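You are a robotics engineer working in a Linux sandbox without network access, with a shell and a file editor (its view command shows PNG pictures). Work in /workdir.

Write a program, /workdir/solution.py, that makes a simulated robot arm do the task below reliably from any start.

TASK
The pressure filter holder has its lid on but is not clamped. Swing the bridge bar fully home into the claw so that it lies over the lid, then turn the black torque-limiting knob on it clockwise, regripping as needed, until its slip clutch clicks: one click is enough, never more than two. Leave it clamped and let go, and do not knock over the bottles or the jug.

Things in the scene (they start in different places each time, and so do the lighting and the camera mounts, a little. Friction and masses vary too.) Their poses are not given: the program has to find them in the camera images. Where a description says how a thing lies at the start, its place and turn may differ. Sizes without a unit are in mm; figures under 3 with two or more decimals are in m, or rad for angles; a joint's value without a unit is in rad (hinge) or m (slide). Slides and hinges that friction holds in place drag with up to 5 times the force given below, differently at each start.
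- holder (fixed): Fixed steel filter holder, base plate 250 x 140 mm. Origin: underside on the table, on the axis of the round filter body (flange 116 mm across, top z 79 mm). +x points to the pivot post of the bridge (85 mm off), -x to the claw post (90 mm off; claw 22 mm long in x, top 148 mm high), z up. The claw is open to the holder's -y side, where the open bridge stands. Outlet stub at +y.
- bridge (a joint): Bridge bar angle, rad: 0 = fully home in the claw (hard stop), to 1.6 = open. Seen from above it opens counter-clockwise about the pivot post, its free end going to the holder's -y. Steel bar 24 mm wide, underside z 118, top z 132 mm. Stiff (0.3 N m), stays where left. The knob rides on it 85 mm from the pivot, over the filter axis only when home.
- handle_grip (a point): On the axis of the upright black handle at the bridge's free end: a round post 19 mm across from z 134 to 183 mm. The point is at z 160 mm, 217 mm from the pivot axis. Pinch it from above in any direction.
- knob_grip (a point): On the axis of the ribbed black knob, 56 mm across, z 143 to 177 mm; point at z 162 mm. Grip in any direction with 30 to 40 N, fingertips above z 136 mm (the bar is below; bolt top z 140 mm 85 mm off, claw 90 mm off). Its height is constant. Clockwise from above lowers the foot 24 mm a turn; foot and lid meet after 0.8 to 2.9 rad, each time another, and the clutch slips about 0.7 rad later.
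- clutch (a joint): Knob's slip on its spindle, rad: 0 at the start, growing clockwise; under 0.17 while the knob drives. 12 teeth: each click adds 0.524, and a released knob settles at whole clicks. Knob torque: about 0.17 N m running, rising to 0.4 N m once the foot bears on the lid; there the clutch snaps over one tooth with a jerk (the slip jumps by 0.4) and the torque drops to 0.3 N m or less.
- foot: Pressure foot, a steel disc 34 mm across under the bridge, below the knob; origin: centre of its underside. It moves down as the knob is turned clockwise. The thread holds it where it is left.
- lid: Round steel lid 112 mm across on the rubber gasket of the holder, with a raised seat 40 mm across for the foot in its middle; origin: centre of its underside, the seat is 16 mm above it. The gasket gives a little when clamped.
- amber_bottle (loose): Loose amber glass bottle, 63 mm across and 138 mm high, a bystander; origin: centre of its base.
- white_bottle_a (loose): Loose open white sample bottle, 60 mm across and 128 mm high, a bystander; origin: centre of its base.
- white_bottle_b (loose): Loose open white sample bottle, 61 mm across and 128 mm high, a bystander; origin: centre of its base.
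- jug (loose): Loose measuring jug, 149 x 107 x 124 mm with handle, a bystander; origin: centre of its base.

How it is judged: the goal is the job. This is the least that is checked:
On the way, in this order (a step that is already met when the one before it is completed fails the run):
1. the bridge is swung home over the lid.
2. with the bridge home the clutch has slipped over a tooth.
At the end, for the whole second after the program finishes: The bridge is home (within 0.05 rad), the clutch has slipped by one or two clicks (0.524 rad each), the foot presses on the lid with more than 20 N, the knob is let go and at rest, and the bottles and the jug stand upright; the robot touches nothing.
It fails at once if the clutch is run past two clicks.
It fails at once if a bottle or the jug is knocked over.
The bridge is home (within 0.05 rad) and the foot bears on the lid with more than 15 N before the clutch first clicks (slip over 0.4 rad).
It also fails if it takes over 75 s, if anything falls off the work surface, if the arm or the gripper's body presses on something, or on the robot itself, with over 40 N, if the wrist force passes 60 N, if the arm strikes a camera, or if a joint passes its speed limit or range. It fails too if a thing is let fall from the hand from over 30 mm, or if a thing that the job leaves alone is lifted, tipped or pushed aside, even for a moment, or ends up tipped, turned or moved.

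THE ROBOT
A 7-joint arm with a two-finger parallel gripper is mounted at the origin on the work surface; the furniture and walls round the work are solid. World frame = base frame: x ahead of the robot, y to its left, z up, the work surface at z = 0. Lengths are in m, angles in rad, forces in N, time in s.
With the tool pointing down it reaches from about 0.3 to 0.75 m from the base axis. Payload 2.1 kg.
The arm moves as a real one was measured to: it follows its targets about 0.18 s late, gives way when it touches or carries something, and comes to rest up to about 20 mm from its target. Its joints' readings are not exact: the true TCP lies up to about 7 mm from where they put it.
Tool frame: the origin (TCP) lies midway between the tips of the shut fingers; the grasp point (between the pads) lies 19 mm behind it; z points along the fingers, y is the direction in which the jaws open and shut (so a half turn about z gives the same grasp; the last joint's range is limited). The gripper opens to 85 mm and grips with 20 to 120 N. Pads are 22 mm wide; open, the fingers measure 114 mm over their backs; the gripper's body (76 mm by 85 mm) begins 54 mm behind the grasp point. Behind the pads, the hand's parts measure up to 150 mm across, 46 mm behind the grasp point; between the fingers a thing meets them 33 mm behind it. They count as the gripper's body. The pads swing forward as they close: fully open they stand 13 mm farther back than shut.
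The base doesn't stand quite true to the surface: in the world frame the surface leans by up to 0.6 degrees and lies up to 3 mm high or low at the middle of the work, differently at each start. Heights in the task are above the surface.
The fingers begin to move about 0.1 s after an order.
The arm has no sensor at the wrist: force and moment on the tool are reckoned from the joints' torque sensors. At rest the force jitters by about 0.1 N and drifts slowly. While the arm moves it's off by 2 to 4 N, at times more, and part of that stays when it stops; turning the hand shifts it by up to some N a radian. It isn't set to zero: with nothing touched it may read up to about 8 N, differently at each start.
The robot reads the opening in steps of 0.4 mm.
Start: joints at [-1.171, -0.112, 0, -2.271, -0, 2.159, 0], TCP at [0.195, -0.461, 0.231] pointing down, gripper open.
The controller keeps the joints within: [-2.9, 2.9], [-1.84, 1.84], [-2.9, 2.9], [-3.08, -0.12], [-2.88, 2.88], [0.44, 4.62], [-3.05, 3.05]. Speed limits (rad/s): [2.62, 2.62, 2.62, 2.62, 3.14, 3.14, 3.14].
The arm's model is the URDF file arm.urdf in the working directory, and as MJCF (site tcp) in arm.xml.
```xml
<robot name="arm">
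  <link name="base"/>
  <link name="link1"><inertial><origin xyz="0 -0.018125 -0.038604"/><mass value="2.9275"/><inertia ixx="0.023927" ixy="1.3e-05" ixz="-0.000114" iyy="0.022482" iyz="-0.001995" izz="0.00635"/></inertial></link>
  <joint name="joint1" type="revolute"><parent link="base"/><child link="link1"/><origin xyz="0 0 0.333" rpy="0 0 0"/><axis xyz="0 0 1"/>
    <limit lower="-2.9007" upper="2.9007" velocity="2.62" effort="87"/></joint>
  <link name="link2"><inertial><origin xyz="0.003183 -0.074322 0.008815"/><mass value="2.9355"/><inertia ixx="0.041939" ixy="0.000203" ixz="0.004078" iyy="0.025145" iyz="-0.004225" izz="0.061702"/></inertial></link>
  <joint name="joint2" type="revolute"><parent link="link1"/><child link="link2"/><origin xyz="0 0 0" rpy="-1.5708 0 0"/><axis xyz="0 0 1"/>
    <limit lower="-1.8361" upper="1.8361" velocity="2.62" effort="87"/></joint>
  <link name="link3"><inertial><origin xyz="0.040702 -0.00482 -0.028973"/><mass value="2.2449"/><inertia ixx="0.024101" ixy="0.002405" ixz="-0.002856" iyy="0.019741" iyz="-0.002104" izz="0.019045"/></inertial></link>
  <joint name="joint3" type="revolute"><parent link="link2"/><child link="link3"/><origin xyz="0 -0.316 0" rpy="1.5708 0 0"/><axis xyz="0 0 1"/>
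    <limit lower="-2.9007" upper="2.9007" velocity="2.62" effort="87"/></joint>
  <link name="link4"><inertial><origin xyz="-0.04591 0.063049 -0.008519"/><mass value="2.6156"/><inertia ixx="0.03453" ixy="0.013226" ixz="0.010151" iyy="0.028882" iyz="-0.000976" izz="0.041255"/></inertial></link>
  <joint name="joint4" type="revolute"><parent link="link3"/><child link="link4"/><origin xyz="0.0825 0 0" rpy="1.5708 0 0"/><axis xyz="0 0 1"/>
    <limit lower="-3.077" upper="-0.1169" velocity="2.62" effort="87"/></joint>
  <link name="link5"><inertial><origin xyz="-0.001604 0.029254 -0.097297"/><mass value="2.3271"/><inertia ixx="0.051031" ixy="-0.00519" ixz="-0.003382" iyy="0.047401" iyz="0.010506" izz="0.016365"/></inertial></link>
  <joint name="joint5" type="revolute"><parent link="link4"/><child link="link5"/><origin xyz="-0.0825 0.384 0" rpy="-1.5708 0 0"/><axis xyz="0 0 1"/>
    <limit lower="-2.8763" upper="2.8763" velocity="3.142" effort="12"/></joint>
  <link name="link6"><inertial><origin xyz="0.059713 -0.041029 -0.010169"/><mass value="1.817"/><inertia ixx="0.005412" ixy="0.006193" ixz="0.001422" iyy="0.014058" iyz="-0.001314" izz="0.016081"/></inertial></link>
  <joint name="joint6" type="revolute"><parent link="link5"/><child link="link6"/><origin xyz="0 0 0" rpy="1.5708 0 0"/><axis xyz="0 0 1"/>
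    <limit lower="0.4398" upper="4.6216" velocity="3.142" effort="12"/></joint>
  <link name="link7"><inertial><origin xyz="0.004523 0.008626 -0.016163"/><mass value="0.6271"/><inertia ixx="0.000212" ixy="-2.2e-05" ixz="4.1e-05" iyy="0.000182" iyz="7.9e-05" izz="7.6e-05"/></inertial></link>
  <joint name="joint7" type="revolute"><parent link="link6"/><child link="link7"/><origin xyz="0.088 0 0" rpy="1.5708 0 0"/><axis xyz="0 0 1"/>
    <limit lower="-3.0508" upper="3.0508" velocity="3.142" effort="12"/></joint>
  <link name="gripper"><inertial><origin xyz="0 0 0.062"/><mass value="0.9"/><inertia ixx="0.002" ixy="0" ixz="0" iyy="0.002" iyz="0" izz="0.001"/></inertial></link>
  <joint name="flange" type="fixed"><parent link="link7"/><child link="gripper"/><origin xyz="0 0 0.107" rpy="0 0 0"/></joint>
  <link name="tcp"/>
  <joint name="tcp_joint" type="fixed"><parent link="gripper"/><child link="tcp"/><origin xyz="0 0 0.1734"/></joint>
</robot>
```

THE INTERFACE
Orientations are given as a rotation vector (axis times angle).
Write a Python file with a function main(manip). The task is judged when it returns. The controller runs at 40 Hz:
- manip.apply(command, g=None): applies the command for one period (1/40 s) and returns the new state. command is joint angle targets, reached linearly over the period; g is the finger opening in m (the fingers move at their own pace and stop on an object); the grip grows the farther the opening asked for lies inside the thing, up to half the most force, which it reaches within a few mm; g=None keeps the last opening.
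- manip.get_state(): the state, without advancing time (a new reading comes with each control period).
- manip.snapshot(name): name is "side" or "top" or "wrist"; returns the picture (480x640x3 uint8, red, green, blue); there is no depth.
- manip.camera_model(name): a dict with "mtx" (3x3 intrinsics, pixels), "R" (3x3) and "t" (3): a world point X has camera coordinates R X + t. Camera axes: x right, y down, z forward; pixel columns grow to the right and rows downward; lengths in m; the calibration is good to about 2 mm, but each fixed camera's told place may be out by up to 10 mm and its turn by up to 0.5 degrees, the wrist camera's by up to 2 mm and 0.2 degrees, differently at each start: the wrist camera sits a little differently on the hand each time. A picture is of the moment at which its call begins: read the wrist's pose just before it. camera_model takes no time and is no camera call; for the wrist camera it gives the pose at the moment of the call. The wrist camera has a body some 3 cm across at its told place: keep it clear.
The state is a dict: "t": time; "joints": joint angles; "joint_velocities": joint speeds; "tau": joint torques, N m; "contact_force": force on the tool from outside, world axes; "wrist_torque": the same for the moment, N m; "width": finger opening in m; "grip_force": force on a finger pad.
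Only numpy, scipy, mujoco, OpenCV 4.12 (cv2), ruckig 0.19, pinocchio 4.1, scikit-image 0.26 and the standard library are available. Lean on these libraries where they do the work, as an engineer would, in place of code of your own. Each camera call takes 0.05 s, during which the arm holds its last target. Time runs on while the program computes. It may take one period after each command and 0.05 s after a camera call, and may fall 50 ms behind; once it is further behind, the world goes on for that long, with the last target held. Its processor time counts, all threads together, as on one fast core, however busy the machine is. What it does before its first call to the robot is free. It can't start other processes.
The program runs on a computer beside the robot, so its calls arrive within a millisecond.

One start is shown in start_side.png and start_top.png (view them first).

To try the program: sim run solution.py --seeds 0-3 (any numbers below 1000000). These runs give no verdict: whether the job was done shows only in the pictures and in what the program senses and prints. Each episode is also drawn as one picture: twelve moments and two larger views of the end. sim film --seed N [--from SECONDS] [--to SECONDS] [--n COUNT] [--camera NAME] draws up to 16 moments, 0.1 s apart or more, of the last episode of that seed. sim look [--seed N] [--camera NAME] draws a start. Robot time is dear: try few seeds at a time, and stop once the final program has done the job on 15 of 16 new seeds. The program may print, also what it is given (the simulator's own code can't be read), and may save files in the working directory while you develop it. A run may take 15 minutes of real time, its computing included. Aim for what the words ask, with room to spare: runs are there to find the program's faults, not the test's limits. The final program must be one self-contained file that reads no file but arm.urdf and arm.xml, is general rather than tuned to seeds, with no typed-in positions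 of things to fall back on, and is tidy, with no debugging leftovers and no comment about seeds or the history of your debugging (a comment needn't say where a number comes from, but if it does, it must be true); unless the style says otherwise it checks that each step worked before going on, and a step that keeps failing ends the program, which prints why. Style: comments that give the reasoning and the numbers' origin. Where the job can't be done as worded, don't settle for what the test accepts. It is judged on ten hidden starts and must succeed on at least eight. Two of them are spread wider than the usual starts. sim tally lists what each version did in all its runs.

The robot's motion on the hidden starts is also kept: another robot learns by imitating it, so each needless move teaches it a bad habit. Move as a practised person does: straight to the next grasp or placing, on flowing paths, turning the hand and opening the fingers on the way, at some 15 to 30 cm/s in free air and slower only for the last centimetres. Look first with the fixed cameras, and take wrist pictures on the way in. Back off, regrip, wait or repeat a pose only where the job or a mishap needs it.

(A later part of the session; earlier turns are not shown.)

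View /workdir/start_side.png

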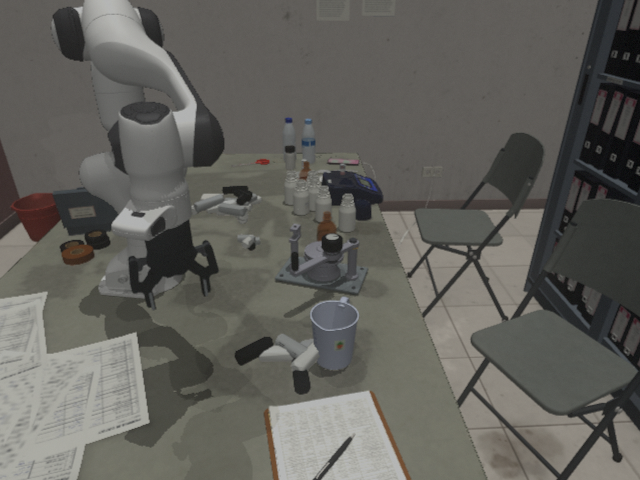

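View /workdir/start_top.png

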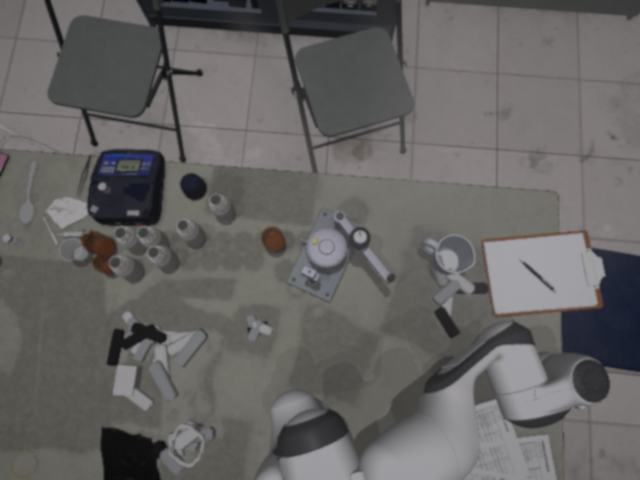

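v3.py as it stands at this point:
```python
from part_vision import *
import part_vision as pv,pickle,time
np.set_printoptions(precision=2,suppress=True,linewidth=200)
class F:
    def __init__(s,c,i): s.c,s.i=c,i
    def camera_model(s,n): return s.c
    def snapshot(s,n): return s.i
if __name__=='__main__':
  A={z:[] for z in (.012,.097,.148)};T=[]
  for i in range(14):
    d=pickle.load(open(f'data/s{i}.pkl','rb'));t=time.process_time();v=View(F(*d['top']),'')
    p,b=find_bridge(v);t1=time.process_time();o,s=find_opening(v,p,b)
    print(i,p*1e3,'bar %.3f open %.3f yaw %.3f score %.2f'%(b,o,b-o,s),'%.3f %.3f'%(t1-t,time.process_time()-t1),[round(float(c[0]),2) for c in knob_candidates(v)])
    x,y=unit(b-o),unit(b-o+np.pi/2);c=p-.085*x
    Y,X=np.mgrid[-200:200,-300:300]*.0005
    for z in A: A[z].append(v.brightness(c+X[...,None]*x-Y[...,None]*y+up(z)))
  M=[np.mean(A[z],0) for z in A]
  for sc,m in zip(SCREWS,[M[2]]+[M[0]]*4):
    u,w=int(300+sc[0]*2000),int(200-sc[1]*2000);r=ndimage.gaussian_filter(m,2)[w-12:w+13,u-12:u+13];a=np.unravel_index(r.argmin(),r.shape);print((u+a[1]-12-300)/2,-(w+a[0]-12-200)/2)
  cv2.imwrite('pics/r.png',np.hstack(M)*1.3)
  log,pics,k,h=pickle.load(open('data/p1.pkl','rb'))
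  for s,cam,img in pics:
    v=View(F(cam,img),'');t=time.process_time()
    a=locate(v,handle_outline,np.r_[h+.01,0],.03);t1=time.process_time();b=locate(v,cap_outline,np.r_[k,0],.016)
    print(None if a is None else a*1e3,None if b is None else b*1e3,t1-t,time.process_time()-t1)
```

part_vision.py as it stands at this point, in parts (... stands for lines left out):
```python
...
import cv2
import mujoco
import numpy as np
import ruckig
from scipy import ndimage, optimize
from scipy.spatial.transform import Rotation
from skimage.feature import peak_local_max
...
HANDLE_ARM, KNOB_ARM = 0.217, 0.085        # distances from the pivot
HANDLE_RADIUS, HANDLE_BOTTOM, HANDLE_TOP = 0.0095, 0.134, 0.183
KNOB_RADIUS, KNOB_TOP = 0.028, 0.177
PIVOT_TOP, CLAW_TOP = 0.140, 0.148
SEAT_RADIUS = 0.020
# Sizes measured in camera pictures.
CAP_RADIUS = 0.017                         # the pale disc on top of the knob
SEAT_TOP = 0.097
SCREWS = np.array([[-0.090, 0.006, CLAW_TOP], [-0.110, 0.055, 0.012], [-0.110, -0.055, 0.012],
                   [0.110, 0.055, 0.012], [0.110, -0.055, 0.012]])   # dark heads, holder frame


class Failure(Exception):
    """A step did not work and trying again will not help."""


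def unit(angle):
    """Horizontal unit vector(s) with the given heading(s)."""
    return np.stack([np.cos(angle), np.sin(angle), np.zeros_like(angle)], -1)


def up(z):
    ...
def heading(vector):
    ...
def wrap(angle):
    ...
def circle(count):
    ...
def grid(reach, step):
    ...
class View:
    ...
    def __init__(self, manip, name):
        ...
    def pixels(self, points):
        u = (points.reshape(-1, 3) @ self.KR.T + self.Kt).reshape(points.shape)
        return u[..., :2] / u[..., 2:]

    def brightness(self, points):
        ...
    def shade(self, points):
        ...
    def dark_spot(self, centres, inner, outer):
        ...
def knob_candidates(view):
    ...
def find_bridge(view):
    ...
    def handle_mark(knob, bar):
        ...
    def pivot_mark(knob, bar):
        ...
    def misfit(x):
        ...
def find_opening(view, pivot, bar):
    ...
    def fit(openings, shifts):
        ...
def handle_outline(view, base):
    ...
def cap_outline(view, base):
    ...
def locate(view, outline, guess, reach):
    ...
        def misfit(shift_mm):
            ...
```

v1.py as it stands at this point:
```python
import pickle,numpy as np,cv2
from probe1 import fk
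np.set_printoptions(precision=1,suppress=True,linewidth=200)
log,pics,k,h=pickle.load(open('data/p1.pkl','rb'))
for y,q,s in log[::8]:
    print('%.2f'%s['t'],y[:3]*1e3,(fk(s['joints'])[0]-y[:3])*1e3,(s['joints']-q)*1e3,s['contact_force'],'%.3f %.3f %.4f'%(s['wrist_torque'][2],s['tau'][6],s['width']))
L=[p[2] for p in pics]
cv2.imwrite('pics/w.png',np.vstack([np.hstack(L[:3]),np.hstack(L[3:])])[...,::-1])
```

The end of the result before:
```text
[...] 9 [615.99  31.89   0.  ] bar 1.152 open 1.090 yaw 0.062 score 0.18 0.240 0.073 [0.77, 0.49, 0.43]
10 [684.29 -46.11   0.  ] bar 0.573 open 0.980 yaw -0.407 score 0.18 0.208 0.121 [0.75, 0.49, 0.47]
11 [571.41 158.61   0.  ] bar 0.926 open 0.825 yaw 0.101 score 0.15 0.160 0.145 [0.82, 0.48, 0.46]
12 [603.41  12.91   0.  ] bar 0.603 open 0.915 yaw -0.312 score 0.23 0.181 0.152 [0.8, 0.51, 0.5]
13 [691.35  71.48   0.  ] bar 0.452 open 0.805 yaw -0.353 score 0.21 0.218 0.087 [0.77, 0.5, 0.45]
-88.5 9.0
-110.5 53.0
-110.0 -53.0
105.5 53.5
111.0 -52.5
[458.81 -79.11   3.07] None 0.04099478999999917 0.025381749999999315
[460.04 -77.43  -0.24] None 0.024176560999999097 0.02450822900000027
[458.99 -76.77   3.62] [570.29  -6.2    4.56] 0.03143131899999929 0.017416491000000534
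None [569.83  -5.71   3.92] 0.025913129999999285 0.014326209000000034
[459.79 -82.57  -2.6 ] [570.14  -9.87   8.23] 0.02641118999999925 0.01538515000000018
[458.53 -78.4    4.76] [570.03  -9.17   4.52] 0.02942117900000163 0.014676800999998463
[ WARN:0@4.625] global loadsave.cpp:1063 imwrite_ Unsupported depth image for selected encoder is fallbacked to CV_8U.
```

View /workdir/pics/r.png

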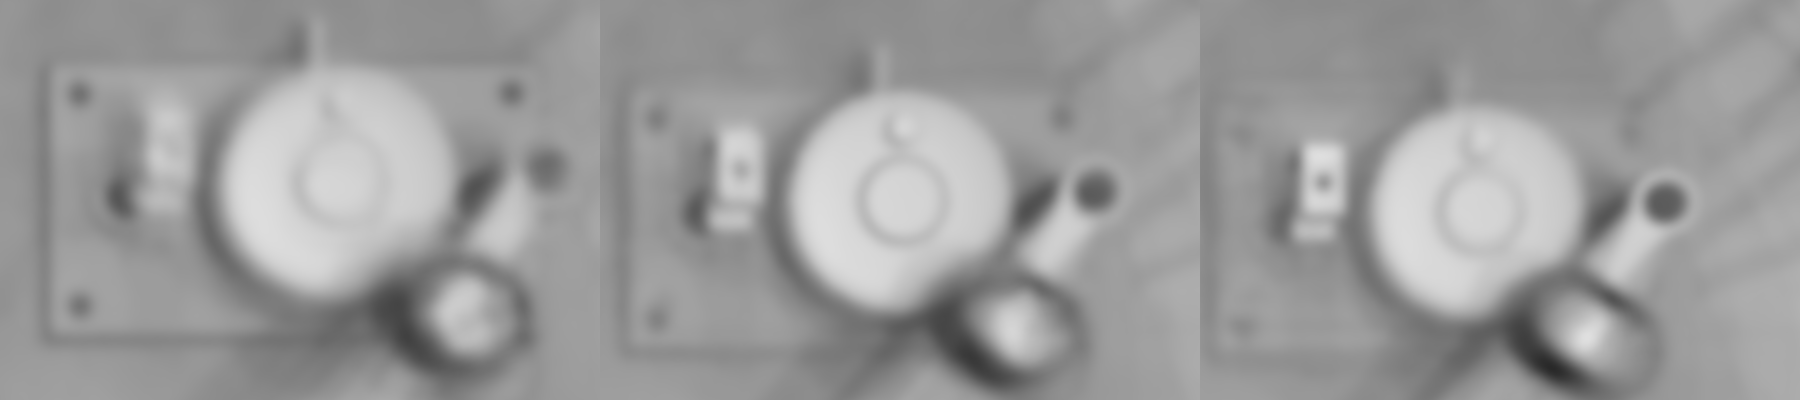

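```bash
cd /workdir; python - <<'E'
s=open('part_vision.py').read()
s=s.replace('''[[-0.090, 0.006, CLAW_TOP], [-0.110, 0.055, 0.012], [-0.110, -0.055, 0.012],
                   [0.110, 0.055, 0.012], [0.110, -0.055, 0.012]]''','''[[-0.089, 0.009, CLAW_TOP], [-0.110, 0.053, 0.012], [-0.110, -0.053, 0.012],
                   [0.106, 0.053, 0.012], [0.106, -0.053, 0.012]]''')
s=s.replace('''        u = (points.reshape(-1, 3) @ self.KR.T + self.Kt).reshape(points.shape)
        return u[..., :2] / u[..., 2:]
''','''        u = cv2.perspectiveTransform(points.reshape(1, -1, 3), np.column_stack([self.KR, self.Kt]))
        return u.reshape(*points.shape[:-1], 2)
''')
open('part_vision.py','w').write(s)
E
python v3.py 2>/dev/null | head -14
cat > part_motion.py <<'E'


# ------------------------------------------------------------------------------------ moving

def ramp(distance, speed, acceleration, end_speed=0.0):
    """A jerk-limited run from rest over a distance."""
    goal = ruckig.InputParameter(1)
    goal.target_position, goal.target_velocity = [distance], [end_speed]
    goal.max_velocity, goal.max_acceleration = [speed], [acceleration]
    goal.max_jerk = [acceleration / 0.15]     # about the arm's lag: it cannot follow anything sharper
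    run = ruckig.Trajectory(1)
    ruckig.Ruckig(1).calculate(goal, run)
    return run


class Stroke:
    """A smooth straight change of the hand's pose. Strokes that overlap in time add up, which
    rounds the corners between them and lets a correction join a move that is under way."""

    def __init__(self, start, change, speed):
        length, turn = np.linalg.norm(change[:3]) + 1e-5, abs(change[3]) + 1e-5
        self.run = ramp(1.0, min(speed / length, TURN_RATE / turn),
                        min(ACCELERATION / length, TURN_ACCELERATION / turn))
        self.start, self.end, self.change = start, start + self.run.duration, change

    def to_go(self, t):
        return self.change * (1 - self.run.at_time(np.clip(t - self.start, 0, self.run.duration))[0][0])


class Arm:
    """Leads the hand, tool down, along strokes towards `goal`."""

    def __init__(self, manip):
        self.manip = manip
        self.model = mujoco.MjModel.from_xml_path("arm.xml")
        self.data = mujoco.MjData(self.model)
        self.state = manip.get_state()
        self.joints = np.array(self.state["joints"])       # where the joints are meant to be
        self.expected = self.joints.copy()                 # where their lag alone would leave them
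        self.expected_speed = np.zeros(7)
        self.trim = np.zeros(7)
        self.goal = self.pose
        self.strokes = []
        self.opening = FULLY_OPEN
        self.holding = False

    def tcp(self, joints):
        self.data.qpos[:] = joints
        mujoco.mj_kinematics(self.model, self.data)
        return self.data.site("tcp").xpos.copy(), self.data.site("tcp").xmat.reshape(3, 3).copy()

    def solve(self, pose):
        """Joint angles for a hand pose. Joint 3 stays put, so the arm keeps to an upright plane
        and the hand's yaw is joint 1 less joint 7."""
        wanted = np.column_stack([unit(pose[3]), unit(pose[3] - np.pi / 2), up(-1)])
        joints, jacobian, used = self.joints.copy(), np.zeros((6, 7)), [0, 1, 3, 4, 5, 6]
        for _ in range(3):
            position, rotation = self.tcp(joints)
            mujoco.mj_comPos(self.model, self.data)
            mujoco.mj_jacSite(self.model, self.data, jacobian[:3], jacobian[3:], self.model.site("tcp").id)
            error = np.append(pose[:3] - position, Rotation.from_matrix(wanted @ rotation.T).as_rotvec())
            joints[used] += np.linalg.solve(jacobian[:, used], error)
        if np.any(joints < self.model.jnt_range[:, 0]) or np.any(joints > self.model.jnt_range[:, 1]):
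            raise Failure("the path leaves the arm's range")
        return joints

    @property
    def t(self):
        return self.state["t"]

    @property
    def pose(self):
        joints = self.state["joints"]
        return np.append(self.tcp(joints)[0], joints[0] - joints[6])

    def move(self, xy=None, z=None, yaw=None, speed=TRAVEL_SPEED, start=None):
        """Add a stroke to the given coordinates. Returns the time at which it ends."""
        goal = self.goal.copy()
        for index, value in ((slice(2), xy), (2, z), (3, yaw)):
            if value is not None:
                goal[index] = value
        self.strokes.append(Stroke(max(self.t, start or 0), goal - self.goal, speed))
        self.goal = goal
        return self.strokes[-1].end

    def tick(self):
        """Run one control period. Joint friction leaves the arm up to 20 mm short, so what it
        misses beyond its lag is fed back. That is also summed up into a trim, but not while a
        thing is held: the trim would then fight the thing."""
        before, self.state = self.t, self.manip.get_state()
        self.advance_lag(self.t - before)
        self.strokes = [stroke for stroke in self.strokes if stroke.end > self.t]
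        self.joints = self.solve(self.goal - sum(s.to_go(self.t + PERIOD) for s in self.strokes))
        miss = np.clip(self.expected - self.state["joints"], -MAX_TRIM, MAX_TRIM)
        if not self.holding:
            self.trim = np.clip(self.trim + TRIM_RATE * PERIOD * miss, -MAX_TRIM, MAX_TRIM)
        before = self.t
        self.state = self.manip.apply(self.joints + self.trim + FEEDBACK * miss, self.opening)
        self.advance_lag(self.t - before)
        if self.t > TIME_LIMIT:
            raise Failure("out of time")

    def advance_lag(self, duration):
        step = PERIOD / 5
        for _ in range(round(duration / step)):
            pull = self.joints - self.expected - LAG * self.expected_speed
            self.expected_speed += pull / LAG_INERTIA * step
            self.expected += self.expected_speed * step

    def run_to(self, t):
        while self.t < t:
            self.tick()

    def finish(self):
        """Run until the arm has followed the last stroke to its end."""
        self.run_to(max([stroke.end + LAG for stroke in self.strokes], default=0))

    def grip(self, width, force, name):
        """Close on a thing of the given width."""
        self.holding = True
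        self.opening = width + 0.002
        deadline = self.t + 3
        while self.state["grip_force"] < force:
            if self.t > deadline or self.state["width"] < width - 0.008:
                raise Failure(f"missed the {name}")
            if self.state["width"] < width + 0.005:
                self.opening -= 0.008 * PERIOD
            self.tick()

    def release(self, clear):
        self.opening = FULLY_OPEN
        while self.state["width"] < clear:
            self.tick()
        self.holding = False


# ----------------------------------------------------------------------------------- the job

def survey(manip):
    for _ in range(3):
        view = View(manip, "top")
        bridge = find_bridge(view)
        if bridge:
            opening, score = find_opening(view, *bridge)
            if score > 0.05:
                return bridge[0], bridge[1], bridge[1] - opening
    raise Failure("the top camera does not show the holder")


def come_down_on(arm, outline, guess, reach, sight, height, name):
    while np.linalg.norm(arm.pose[:2] - guess[:2]) > sight:
        arm.tick()
    for _ in range(5):
        base = locate(View(arm.manip, "wrist"), outline, guess, reach)
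        print(name, arm.t, guess, base)
        if base is not None:
            arm.move(xy=base[:2])
            arm.move(z=base[2] + height, speed=LANDING_SPEED, start=arm.t + 0.1)
            return base
        arm.run_to(arm.t + 0.2)
    raise Failure(f"the wrist camera does not show the {name}")


def swing_home(arm, pivot, bar, home):
    creep = 0.15
    run = ramp(bar - home - 0.03, 0.8, 2.5, creep)
    start = arm.t
    while True:
        angle = bar - run.at_time(arm.t + PERIOD - start)[0][0]
        arm.goal[:2], arm.goal[3] = (pivot - HANDLE_ARM * unit(angle))[:2], angle
        arm.tick()
        if angle < home - 0.08:
            break
    angle = heading(pivot - arm.pose[:3])
    print('home', home, angle)
    arm.move(xy=arm.pose[:2], yaw=angle)
    return angle


def main(manip):
    cv2.setNumThreads(1)
    arm = Arm(manip)
    pivot, bar, home = survey(manip)
    arm.tick()
    handle = pivot - HANDLE_ARM * unit(bar)
    arm.move(handle[:2], 0.215, bar)
    handle = come_down_on(arm, handle_outline, handle, 0.03, 0.04, 0.152, "handle")
    arm.opening = 0.05
    arm.finish()
    arm.grip(2 * HANDLE_RADIUS, 15, "handle")
    pivot = handle + HANDLE_ARM * unit(bar)
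    home = swing_home(arm, pivot, bar, home)
    arm.release(0.03)
    knob = pivot - KNOB_ARM * unit(home)
    arm.move(z=knob[2] + 0.2)
    arm.move(xy=knob[:2], yaw=heading(knob) + 1.7, start=arm.t + 0.2)
    knob = come_down_on(arm, cap_outline, knob, 0.016, 0.02, 0.146, "knob")
    arm.finish()
    arm.grip(2 * KNOB_RADIUS, 25, "knob")
    arm.move(xy=(knob + 0.004 * unit(home + np.pi / 2))[:2])
    arm.run_to(arm.t+.5)
    manip.snapshot('wrist')
    run, start, yaw = ramp(4.2, 1.0, 4), arm.t, arm.goal[3]
    while arm.t < start + run.duration + .3:
        arm.goal[3] = yaw - run.at_time(arm.t - start)[0][0]
        arm.tick()
    manip.snapshot('wrist')
    arm.release(.075)
    arm.move(z=.23)
    arm.finish()
E
python - <<'E'
v=open('part_vision.py').read()
v=v.replace('''

class Failure''','''
PERIOD, TIME_LIMIT = 0.025, 65.0
FULLY_OPEN = 0.085
TRAVEL_SPEED, LANDING_SPEED, ACCELERATION = 0.28, 0.12, 0.7
TURN_RATE, TURN_ACCELERATION = 2.0, 6.0
LAG, LAG_INERTIA = 0.18, 0.016
FEEDBACK, TRIM_RATE, MAX_TRIM = 0.8, 3.0, 0.05


class Failure''')
open('solution.py','w').write(v+open('part_motion.py').read())
E
cat > devtail.py <<'E'


_main = main
def main(manip):
    import pickle, hashlib
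    log, pics = [], []
    key = []
    def dump():
        pickle.dump((log, pics), open(f'data/r_{key[0]}.pkl', 'wb'))
    class Spy:
        def __getattr__(s, n): return getattr(manip, n)
        def snapshot(s, n):
            c = manip.camera_model(n); t = manip.get_state()['t']; i = manip.snapshot(n); pics.append((t, n, c, i))
            if not key:
                key.append(hashlib.md5(i.tobytes()).hexdigest()[:6]); print('KEY', key[0], flush=True)
                key.append(open(f'data/l_{key[0]}.pkl', 'wb', buffering=0))
            return i
    tick = Arm.tick
    def spy(a):
        tick(a)
        log.append(dict(a.state, pose=a.pose, goal=a.goal.copy(), ref=a.tcp(a.joints)[0], exp=a.tcp(a.expected)[0], qe=a.expected.copy(), qr=a.joints.copy(), trim=a.trim.copy(), g=a.opening, hold=a.holding))
        key[1].write(pickle.dumps(log[-1]))
    Arm.tick = spy
    try: _main(Spy())
    finally: dump()
E
cat > dev.sh <<'E'
cat solution.py devtail.py > dev.py
sim run dev.py --seeds $1 | tee out.txt
grep -E "^seed [0-9]+:|KEY" out.txt | paste - - | awk '{gsub(":","",$2); system("mv data/r_"$NF".pkl data/r"$2".pkl; mv data/l_"$NF".pkl data/l"$2".pkl")}'
E
cat > plot.py <<'E'
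import pickle,sys,cv2,numpy as np
def load(s):
    f=open(f'data/l{s}.pkl','rb');L=[]
    while True:
        try: L.append(pickle.load(f))
        except EOFError: break
    return {k:np.array([l[k] for l in L]) for k in L[0]}
def panel(t,Y,name,W=1700,H=190):
    Y=np.asarray(Y).reshape(len(t),-1);im=np.full((H,W,3),255,np.uint8);lo,hi=Y.min(),Y.max()+1e-9
    X=lambda t:(60+(t-t0)/(t1-t0)*(W-70));t0,t1=t.min(),t.max();V=lambda y:H-12-(y-lo)/(hi-lo)*(H-20)
    for s in np.arange(np.ceil(t0),t1): cv2.line(im,(int(X(s)),0),(int(X(s)),H),(220,)*3);cv2.putText(im,'%d'%s,(int(X(s)),H-1),0,.35,(0,0,0))
    st=10**np.floor(np.log10((hi-lo)/2));st*=5 if (hi-lo)/st>16 else 2 if (hi-lo)/st>8 else 1
    for y in np.arange(np.ceil(lo/st)*st,hi,st): cv2.line(im,(60,int(V(y))),(W,int(V(y))),(220,)*3);cv2.putText(im,'%.3g'%round(y,6),(2,int(V(y))+4),0,.4,(0,0,0))
    for y,c in zip(Y.T,[(0,0,220),(0,150,0),(220,0,0),(0,0,0)]): cv2.polylines(im,[np.c_[X(t),V(y)].astype(np.int32)],False,c,1,cv2.LINE_AA)
    cv2.putText(im,name,(70,14),0,.5,(0,0,0));return im
if __name__=='__main__':
    d=load(sys.argv[1]);t=d['t']
    sp=np.linalg.norm(np.gradient(d['pose'][:,:3],t,axis=0),axis=1)
    cv2.imwrite('pics/p.png',np.vstack([panel(t,np.c_[sp,d['pose'][:,2]],'speed,z'),panel(t,(d['pose'][:,:3]-d['exp'])*1e3,'miss mm'),panel(t,d['contact_force'],'F'),panel(t,np.c_[d['width']*1e3,d['g']*1e3,d['grip_force']],'w g grip'),panel(t,d['wrist_torque'][:,2],'Tz',H=260),panel(t,np.c_[d['joint_velocities'][:,6],d['tau'][:,6]],'v7 tau7')]))
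E
sh dev.sh 0; python plot.py 0
```

View /workdir/pics/p.png

```text
0 [643.91  42.88   0.  ] bar 0.577 open 1.125 yaw -0.548 score 0.24 0.062 0.037 [0.75, 0.53, 0.47]
1 [607.6   60.75   0.  ] bar 0.962 open 0.890 yaw 0.072 score 0.21 0.053 0.031 [0.79, 0.5, 0.44]
2 [653.75  -4.94   0.  ] bar 0.590 open 0.990 yaw -0.400 score 0.23 0.056 0.032 [0.73, 0.46, 0.46]
3 [526.95  41.9    0.  ] bar 1.066 open 0.800 yaw 0.266 score 0.36 0.049 0.030 [0.82, 0.5, 0.48]
4 [673.27   1.5    0.  ] bar 0.576 open 1.030 yaw -0.454 score 0.25 0.054 0.031 [0.77, 0.51, 0.5]
5 [645.69 -83.15   0.  ] bar 0.182 open 0.780 yaw -0.598 score 0.22 0.054 0.031 [0.77, 0.54, 0.52]
6 [666.97  26.52   0.  ] bar 0.614 open 0.825 yaw -0.211 score 0.28 0.051 0.031 [0.79, 0.51, 0.45]
7 [678.79  98.6    0.  ] bar 0.823 open 0.890 yaw -0.067 score 0.32 0.049 0.032 [0.72, 0.52, 0.5]
8 [587.36  30.42   0.  ] bar 0.733 open 1.140 yaw -0.407 score 0.27 0.048 0.028 [0.79, 0.51, 0.49]
9 [615.99  31.89   0.  ] bar 1.152 open 1.085 yaw 0.067 score 0.26 0.056 0.032 [0.77, 0.49, 0.43]
10 [684.29 -46.11   0.  ] bar 0.573 open 0.965 yaw -0.392 score 0.17 0.067 0.030 [0.75, 0.49, 0.47]
11 [571.41 158.61   0.  ] bar 0.926 open 0.830 yaw 0.096 score 0.21 0.054 0.031 [0.82, 0.48, 0.46]
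12 [603.41  12.91   0.  ] bar 0.603 open 0.925 yaw -0.322 score 0.32 0.068 0.032 [0.8, 0.51, 0.5]
13 [691.35  71.48   0.  ] bar 0.452 open 0.795 yaw -0.343 score 0.27 0.055 0.030 [0.77, 0.5, 0.45]
seed 0: ran (18.27 s)
  peaks (forces smoothed over 0.04 s; joint_speed as a share of its limit): {'wrist_N': 12.49, 'joint_speed': 0.69}
  printed:
    KEY f8342b
    handle 2.075 [ 0.46201009 -0.07545086  0.        ] [ 0.45899227 -0.07847171  0.00290715]
    home -0.5482461493121601 -0.5542537241248018
    knob 8.375 [0.5686148  0.0845959  0.00290715] [0.56951599 0.08495247 0.00441265]
seed 0 drawn, picture: /workdir/pics/film_16_0.png
1 run
```

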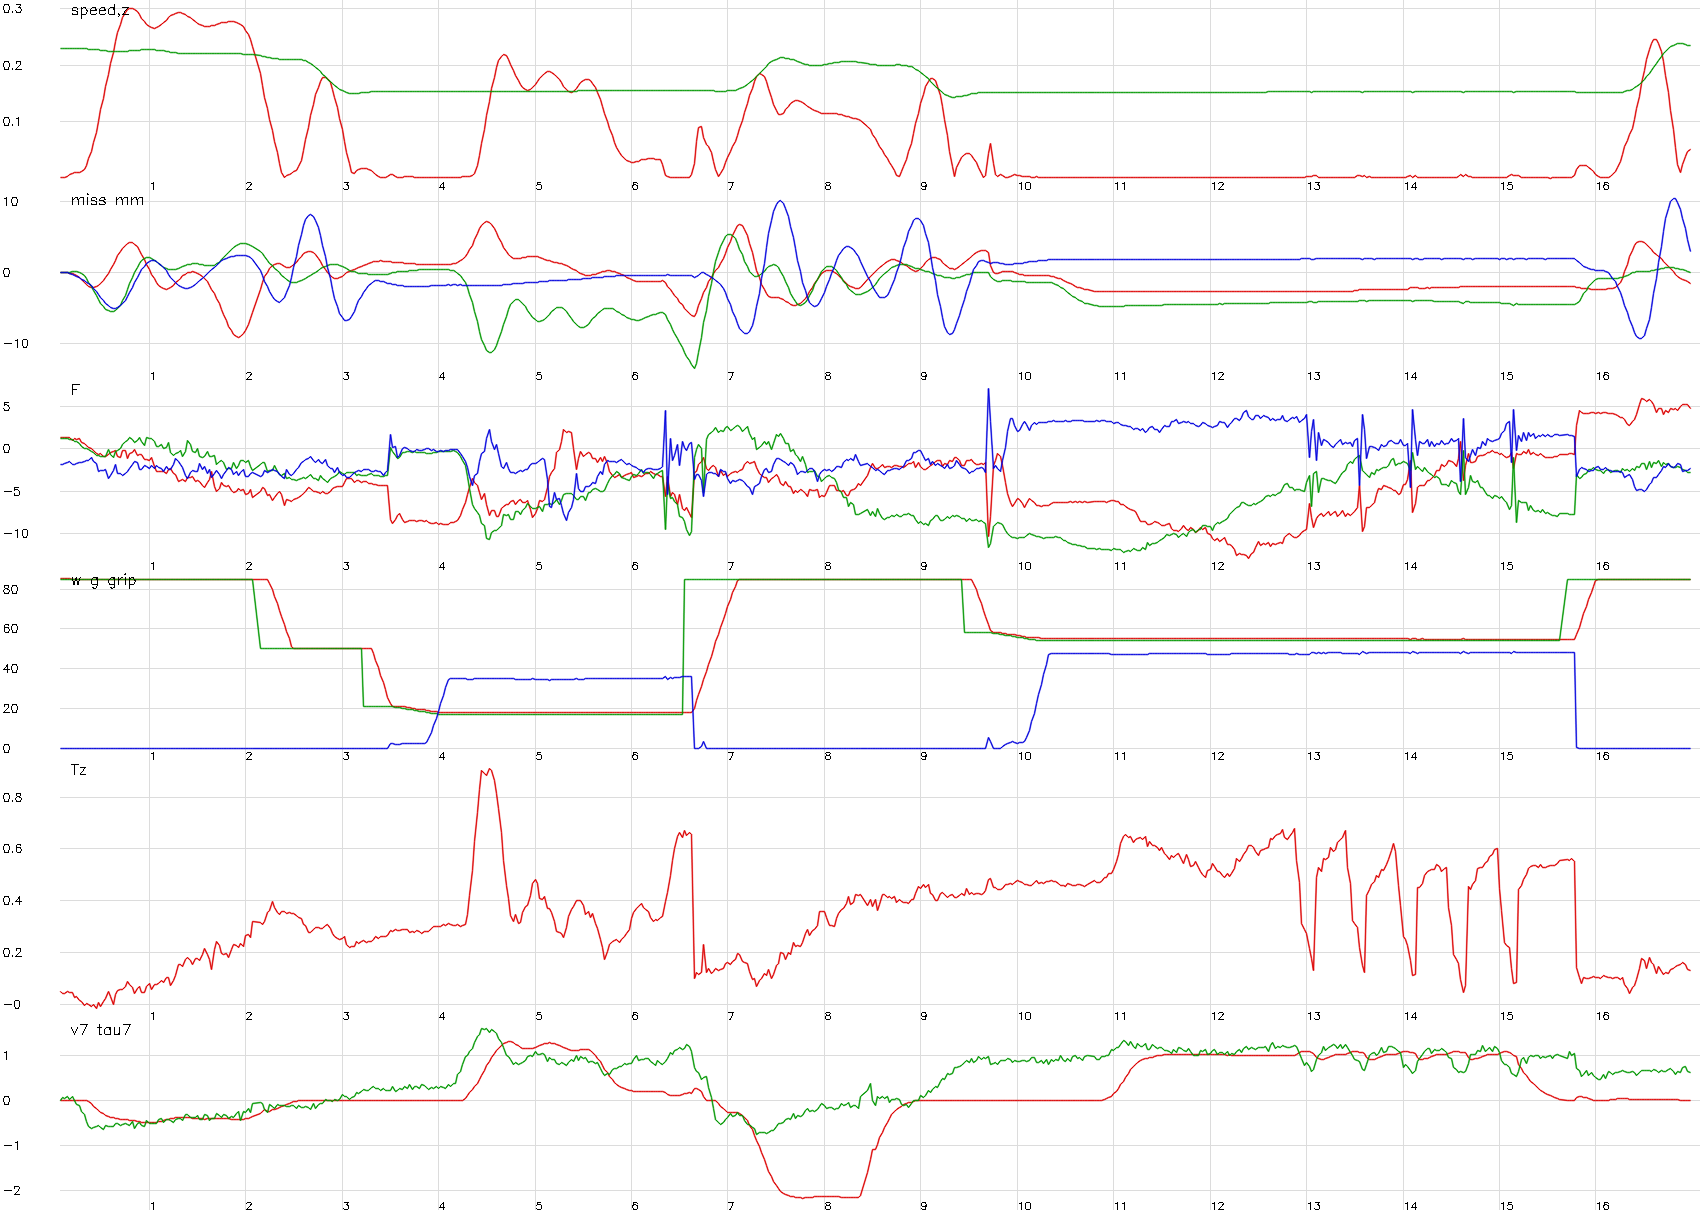

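View /workdir/pics/film_16_0.png

```bash
cd /workdir; cat > ident.py <<'E'
import os;os.environ['OPENBLAS_NUM_THREADS']='1'
import numpy as np,mujoco,pickle
from scipy.optimize import least_squares
from multiprocessing import Pool
from plot import load
class Plant:
    def __init__(s,p,q):
        s.m=m=mujoco.MjModel.from_xml_path('arm.xml');m.opt.gravity[:]=0;m.opt.timestep=.005;m.opt.integrator=3
        s.Kq=p[0]*np.array([40,30,50,25,35,25,10.]);m.dof_damping[:]=p[1]*np.array([4,6,5,5,3,2,1.])
        s.Kx=np.repeat(p[2:4],3);s.Dx=np.repeat(p[4:6],3);s.tf=p[6]
        m.dof_frictionloss[:]=p[[7,8,8,9,10,10,11]];m.dof_armature[:]+=p[[12,12,12,12,13,13,13]]
        m.dof_solimp[:,:2]=.999
        s.d=mujoco.MjData(m);s.d.qpos[:]=q;s.c=q.copy();s.f=q.copy();s.J=np.zeros((6,7));mujoco.mj_forward(m,s.d)
    def step(s,c,n=5):
        d,J=s.d,s.J
        for i in range(n):
            s.f+=(s.c+(c-s.c)*(i+1)/n-s.f)*.005/(s.tf+.005)
            mujoco.mj_jacSite(s.m,d,J[:3],J[3:],0);e=s.f-d.qpos
            d.qfrc_applied[:]=s.Kq*e+J.T@(s.Kx*(J@e)-s.Dx*(J@d.qvel));mujoco.mj_step(s.m,d)
        s.c=c.copy();return d.qpos.copy()
log=pickle.load(open('data/p1.pkl','rb'))[0]
S=[(np.array([l[2]['t'] for l in log]),np.array([l[1] for l in log]),np.array([l[2]['joints'] for l in log]))]
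p0=np.array([1,1,750,15,37,2,.02,.5,1,1,.4,.4,.1,.05])
def res(x):
    r=[]
    for t,c,q in S:
        P=Plant(p0*np.exp(x),q[0])
        for i in range(1,len(t)):
            n=round((t[i]-t[i-1]-.025)/.005)
            if n:P.step(P.c,n)
            r.append(P.step(c[i])-q[i])
    return np.r_[np.ravel(r)*1e3,x*3]
if __name__=='__main__':
    pool=Pool(4)
    def jac(x):
        R=pool.map(res,[x]+list(x+.01*np.eye(len(x))));return (np.array(R[1:])-R[0]).T/.01
    f=least_squares(res,np.zeros(len(p0)),jac,max_nfev=25,bounds=(-3,1.5))
    print((p0*np.exp(f.x)).round(3),f.fun[:-14].reshape(-1,7).std(0));np.save('data/plant.npy',p0*np.exp(f.x))
    d=load(0)
    for i in np.where(((d['t']>12.7)&(d['t']<13.25))|((d['t']>6.2)&(d['t']<6.7)))[0]: print('%.3f Tz %.3f q7 %.3f'%(d['t'][i],d['wrist_torque'][i,2],d['joints'][i,6]),d['contact_force'][i].round(1),d['pose'][i].round(4),'%.4f %.4f %.1f'%(d['g'][i],d['width'][i],d['grip_force'][i]))
E
time python ident.py
python -c "
import pickle,cv2,numpy as np
l,p=pickle.load(open('data/r0.pkl','rb'));L=[x[3] for x in p[1:]]
cv2.imwrite('pics/w.png',np.vstack([np.hstack(L[:2]),np.hstack(L[2:4])])[...,::-1])"
```

View /workdir/pics/w.png

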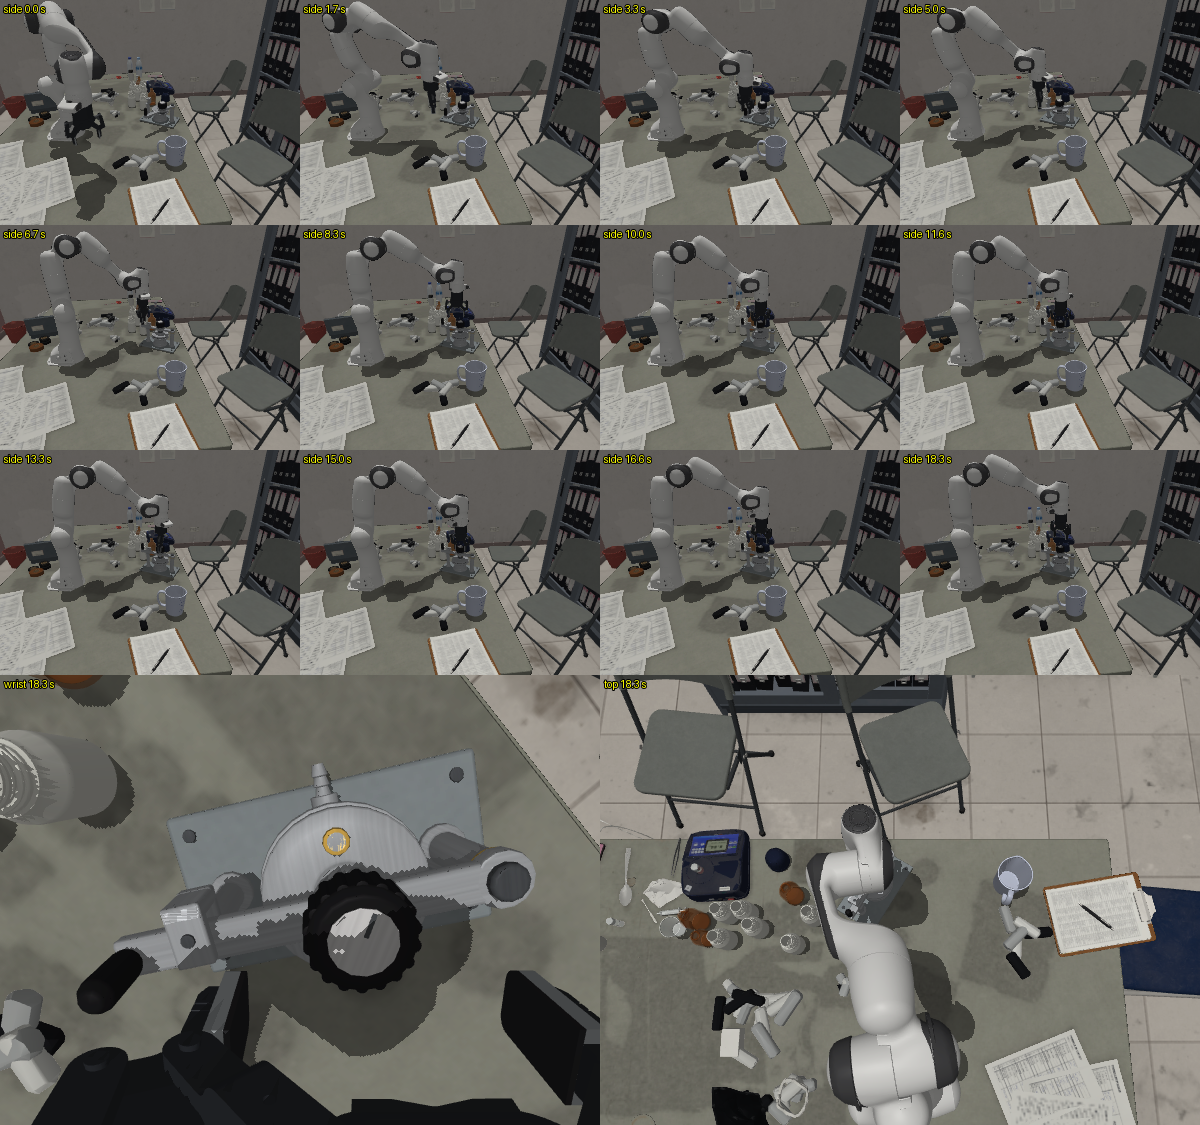

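```text
[1.91300e+00 1.60500e+00 2.96484e+02 3.13010e+01 2.97560e+01 4.25800e+00
 7.20000e-02 1.00800e+00 1.13600e+00 1.68800e+00 1.28600e+00 1.05000e+00
 4.44000e-01 1.77000e-01] [1.99575874 2.81552665 2.38169181 3.39785006 0.0308021  2.82217171
 1.42724283]
6.225 Tz 0.318 q7 0.857 [-2.9 -3.5 -2.5] [ 0.4562  0.15    0.1545 -0.5359] 0.0170 0.0177 34.9
6.250 Tz 0.329 q7 0.862 [-3.1 -3.1 -2.4] [ 0.4566  0.1507  0.1545 -0.5395] 0.0170 0.0177 34.9
6.275 Tz 0.324 q7 0.867 [-3.  -2.9 -2.4] [ 0.4571  0.1514  0.1545 -0.5431] 0.0170 0.0177 34.9
6.300 Tz 0.333 q7 0.872 [-3.3 -2.7 -2.3] [ 0.4575  0.1521  0.1545 -0.5467] 0.0170 0.0177 34.9
6.325 Tz 0.341 q7 0.876 [-3.3 -2.6 -2.1] [ 0.4579  0.1528  0.1545 -0.5503] 0.0170 0.0177 34.9
6.350 Tz 0.395 q7 0.881 [-5.6 -9.5  4.5] [ 0.4581  0.1531  0.1545 -0.5541] 0.0170 0.0177 35.9
6.375 Tz 0.433 q7 0.885 [-3.2 -4.  -5.4] [ 0.458   0.153   0.1546 -0.5579] 0.0170 0.0177 34.5
6.400 Tz 0.496 q7 0.888 [-5.6 -5.9  1.2] [ 0.458   0.153   0.1545 -0.5609] 0.0170 0.0177 35.5
6.425 Tz 0.557 q7 0.890 [-5.2 -5.7 -1.4] [ 0.458   0.153   0.1545 -0.5636] 0.0170 0.0177 35.2
6.450 Tz 0.601 q7 0.893 [-5.5 -6.2 -0.8] [ 0.458   0.153   0.1545 -0.5661] 0.0170 0.0177 35.4
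6.475 Tz 0.649 q7 0.895 [-6.6 -6.6  0.5] [ 0.458   0.153   0.1545 -0.5687] 0.0170 0.0177 35.6
6.500 Tz 0.663 q7 0.898 [-5.4 -8.  -1.9] [ 0.458   0.153   0.1545 -0.5713] 0.0170 0.0177 35.4
6.525 Tz 0.645 q7 0.901 [-7.1 -8.1  0.8] [ 0.4581  0.153   0.1545 -0.5743] 0.0170 0.0177 35.8
6.550 Tz 0.671 q7 0.905 [-7.2 -8.5  0.1] [ 0.4581  0.153   0.1545 -0.5778] 0.0850 0.0177 35.8
6.575 Tz 0.652 q7 0.908 [-6.9 -9.5 -0.2] [ 0.4581  0.153   0.1545 -0.5817] 0.0850 0.0177 35.9
6.600 Tz 0.665 q7 0.913 [ -7.7 -10.2   0.6] [ 0.4582  0.153   0.1545 -0.5858] 0.0850 0.0177 36.1
6.625 Tz 0.657 q7 0.917 [-8.1 -9.7  0.7] [ 0.4582  0.1529  0.1545 -0.5897] 0.0850 0.0177 36.2
6.650 Tz 0.099 q7 0.922 [-2.8 -1.1 -3.6] [ 0.4584  0.1529  0.1543 -0.5946] 0.0850 0.0200 0.0
6.675 Tz 0.122 q7 0.928 [-2.7 -0.1 -3. ] [ 0.4592  0.1538  0.1543 -0.5999] 0.0850 0.0238 0.0
12.725 Tz 0.660 q7 -0.131 [-11.1  -5.1   3.5] [0.569  0.0841 0.1523 0.2762] 0.0540 0.0550 47.3
12.750 Tz 0.675 q7 -0.106 [-11.2  -4.7   3.9] [0.569  0.0841 0.1523 0.2515] 0.0540 0.0550 47.3
12.775 Tz 0.646 q7 -0.081 [-10.5  -4.2   3.3] [0.569  0.0841 0.1523 0.2267] 0.0540 0.0550 47.3
12.800 Tz 0.638 q7 -0.056 [-10.1  -4.2   3.2] [0.569  0.0842 0.1523 0.2019] 0.0540 0.0550 47.3
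12.825 Tz 0.649 q7 -0.032 [-10.   -4.6   3.5] [0.569  0.0842 0.1523 0.1771] 0.0540 0.0550 47.3
12.850 Tz 0.665 q7 -0.007 [-10.3  -4.6   3.6] [0.569  0.0842 0.1523 0.1523] 0.0540 0.0550 47.3
12.875 Tz 0.680 q7 0.018 [-10.4  -4.9   3.5] [0.569  0.0842 0.1523 0.1274] 0.0540 0.0550 47.3
12.900 Tz 0.555 q7 0.043 [-10.5  -4.8   3.8] [0.569  0.0842 0.1523 0.1025] 0.0540 0.0550 47.3
12.925 Tz 0.471 q7 0.069 [-10.2  -4.8   3.1] [0.569  0.0842 0.1523 0.0767] 0.0540 0.0550 47.2
12.950 Tz 0.312 q7 0.096 [-9.9 -5.   3.3] [0.569  0.0842 0.1523 0.05  ] 0.0540 0.0550 47.3
12.975 Tz 0.290 q7 0.123 [-9.7 -5.   3.6] [0.569  0.0842 0.1523 0.0229] 0.0540 0.0550 47.2
13.000 Tz 0.272 q7 0.150 [-9.5 -3.9  4. ] [ 0.569   0.0842  0.1523 -0.0041] 0.0540 0.0550 47.3
13.025 Tz 0.216 q7 0.176 [-6.5 -3.2 -1. ] [ 0.569   0.0843  0.1524 -0.0308] 0.0540 0.0550 47.0
13.050 Tz 0.175 q7 0.203 [-8.  -6.9  2. ] [ 0.5689  0.0843  0.1523 -0.0575] 0.0540 0.0550 48.0
13.075 Tz 0.131 q7 0.229 [-9.3 -2.9  3.4] [ 0.569   0.0842  0.1523 -0.084 ] 0.0540 0.0550 48.0
13.100 Tz 0.489 q7 0.254 [-8.2 -2.7 -1.4] [ 0.569   0.0842  0.1524 -0.1093] 0.0540 0.0550 47.4
13.125 Tz 0.530 q7 0.278 [-7.9 -5.1  1.9] [ 0.569   0.0843  0.1523 -0.1324] 0.0540 0.0550 47.8
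13.150 Tz 0.513 q7 0.300 [-7.6 -3.5  0.4] [ 0.569   0.0843  0.1523 -0.1552] 0.0540 0.0550 47.8
13.175 Tz 0.563 q7 0.323 [-8.  -3.5  1.1] [ 0.569   0.0843  0.1523 -0.1778] 0.0540 0.0550 47.9
13.200 Tz 0.561 q7 0.346 [-7.7 -3.7  1. ] [ 0.569   0.0843  0.1523 -0.2007] 0.0540 0.0550 47.8
13.225 Tz 0.567 q7 0.369 [-7.4 -3.7  0.7] [ 0.569   0.0843  0.1523 -0.2239] 0.0540 0.0550 47.8

real	0m12.106s
user	0m33.125s
sys	0m0.370s
```

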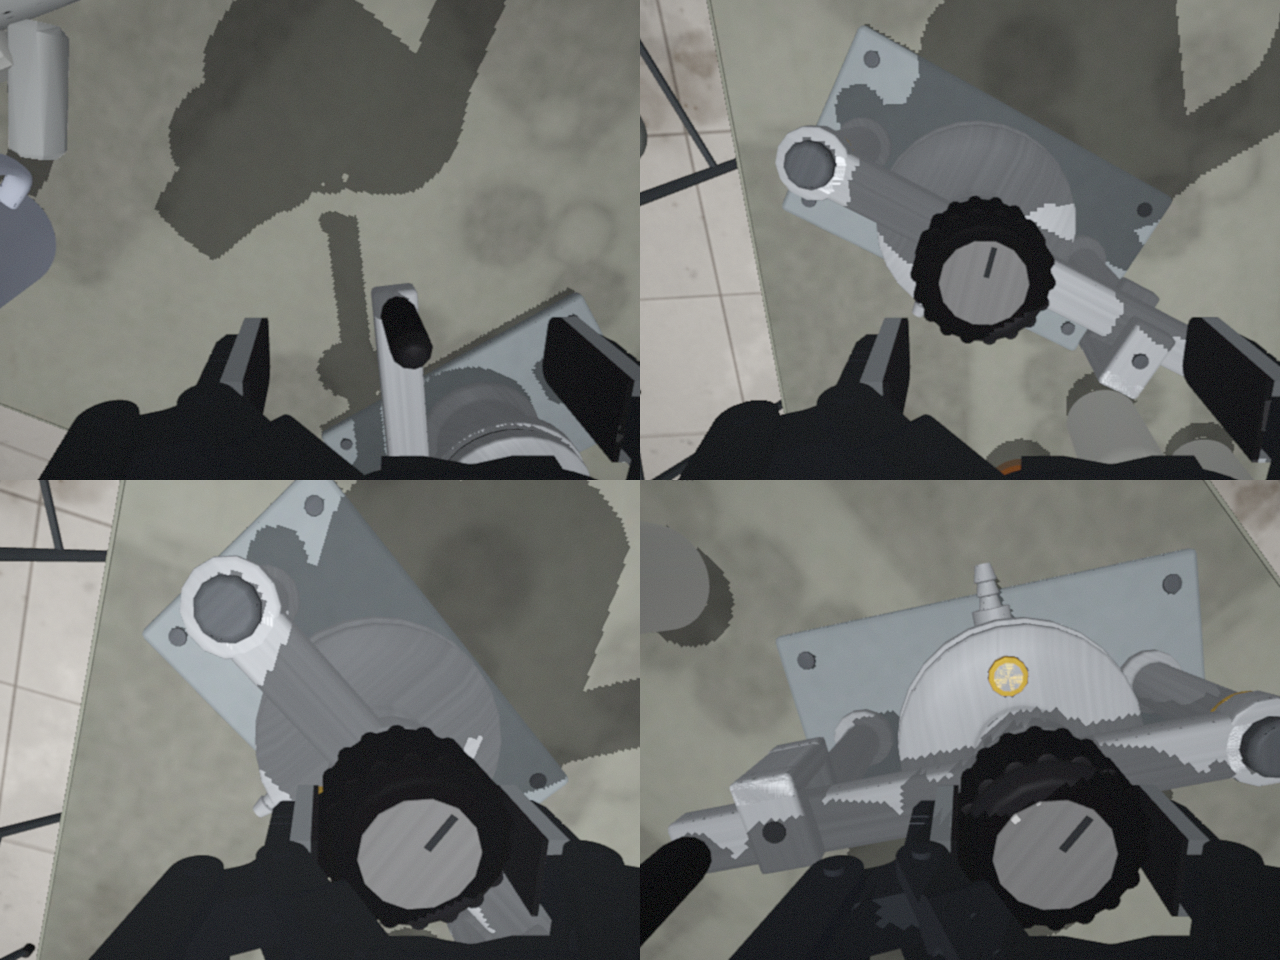

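```bash
cd /workdir; cat > tune.py <<'E'
from ident import *
import solution as so
from scipy.optimize import minimize
pp=np.load('data/plant.npy')
q0=np.array([-1.171,-.112,0,-2.271,0,2.159,0])
class Mn:
    def get_state(s): return dict(joints=q0,t=0.)
def traj(h,bar,home):
    a=so.Arm(Mn());marks=[]
    e=a.move(h,None,bar);a.move(z=.205,speed=.1,start=e-.5);a.move(xy=h+np.array([.008,-.006]),start=e-.15);e=a.move(z=.147,speed=.1,start=e-.15);marks.append(e+.35)
    p=np.r_[h,0]+.217*so.unit(bar);e=a.move((p-.217*so.unit(home))[:2],None,home,speed=.17,start=e+.8)
    a.move(z=.215,start=e+.4);e=a.move((p-.085*so.unit(home))[:2],None,1.7,start=e+.6);a.move(z=.195,speed=.1,start=e-.5);e=a.move(z=.146,speed=.1,start=e-.15);marks.append(e+.35)
    Q=[]
    for t in np.arange(0,e+.6,.025):
        a.joints=a.solve(a.goal-sum(s.to_go(t) for s in a.strokes));Q.append(a.joints)
    return a,np.array(Q),[int(m*40) for m in marks]
TR=[traj(np.array([.46,-.08]),.58,-.5),traj(np.array([.52,-.16]),1.1,.1),traj(np.array([.42,-.14]),1.,.25)]
def run(x,k,fs):
    kp,kd,ki,ff,li,lag,v0=x;a,Q,marks=TR[k];p=pp.copy();p[7:12]*=fs;P=Plant(p,q0)
    e=q0.copy();ev=np.zeros(7);trim=np.zeros(7);E=[];last=q0;X=[]
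    F=np.array([.4,.7,0,1,0,1,1])
    for r in Q:
        miss=e-P.d.qpos;trim+=ki*.025*miss
        q=P.step(r+trim+kp*miss+kd*(ev-P.d.qvel)+ff*F*np.tanh((r-last)/.025/v0));last=r
        for _ in range(5): ev+=(r-e-lag*ev)/li*.005;e+=ev*.005
        E.append(a.tcp(q)[0]-a.tcp(e)[0]);X.append(a.tcp(q)[0])
    E=np.array(E)*1e3;X=np.array(X)*1e3
    end=[np.linalg.norm(X[m-4:m+4]-a.tcp(Q[m])[0]*1e3,axis=1).mean() for m in marks]
    over=[max(0,a.tcp(Q[m])[0][2]*1e3-X[m-30:m,2].min()) for m in marks]
    return np.sqrt((E**2).sum(1).mean()),np.sqrt((np.diff(E,axis=0)**2).sum(1).mean())*4,np.mean(end),np.mean(over)
C=[(0,1),(1,.5),(2,1.8),(1,1.3)]
def cost(l): return np.sum([np.array(run(np.exp(l),*c))*[.5,1,1.5,.5] for c in C])
def opt(x0):
    r=minimize(cost,np.log(x0),method='Nelder-Mead',bounds=np.log([(.1,x0[0]*1.2),(.01,x0[1]*1.2),(.3,10),(.001,.04),(.005,.03),(.15,.24),(.01,.2)]),options=dict(maxfev=250));return np.exp(r.x),r.fun
if __name__=='__main__':
    print(np.round([run([.8,0,3,0,.016,.18,.03],*c) for c in C],1))
    for x,f in Pool(4).map(opt,[[.5,.08,2,.012,.014,.18,.03],[1,.15,3,.012,.014,.18,.03],[1.5,.25,4,.012,.014,.18,.03],[2,.35,5,.012,.014,.18,.03]]):
        print(x.round(3),f);print(np.round([run(x,*c) for c in C],1))
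E
time python tune.py
```

```text
[[4.8 3.  3.5 4. ]
 [3.7 2.2 2.6 3.8]
 [6.7 3.5 5.  3.7]
 [5.9 3.5 4.7 4.7]]
[0.59  0.095 0.888 0.015 0.017 0.197 0.01 ] 27.07958851200992
[[3.4 1.8 0.9 0.5]
 [3.5 1.7 1.6 2.3]
 [5.1 2.2 3.2 0. ]
 [4.1 2.  1.1 0. ]]
[9.970e-01 1.770e-01 8.894e+00 3.000e-03 1.900e-02 1.980e-01 1.500e-02] 19.03962976290277
[[2.6 1.6 1.  0. ]
 [2.  1.3 0.7 0. ]
 [3.6 2.1 1.6 0.7]
 [3.2 2.1 0.6 0.1]]
[1.796e+00 3.000e-01 9.980e+00 1.000e-03 2.300e-02 2.140e-01 5.700e-02] 12.855977833056265
[[1.9 1.1 0.7 0.1]
 [1.4 0.9 0.2 0. ]
 [2.6 1.5 1.2 0. ]
 [2.1 1.4 0.5 0.1]]
[2.399e+00 3.960e-01 9.399e+00 9.000e-03 1.900e-02 1.980e-01 1.690e-01] 10.879090695600517
[[1.4 0.9 0.5 0. ]
 [1.1 0.7 0.2 0. ]
 [2.2 1.3 1.1 0. ]
 [1.6 1.1 0.6 0. ]]

real	1m54.844s
user	7m11.148s
sys	0m0.509s
```

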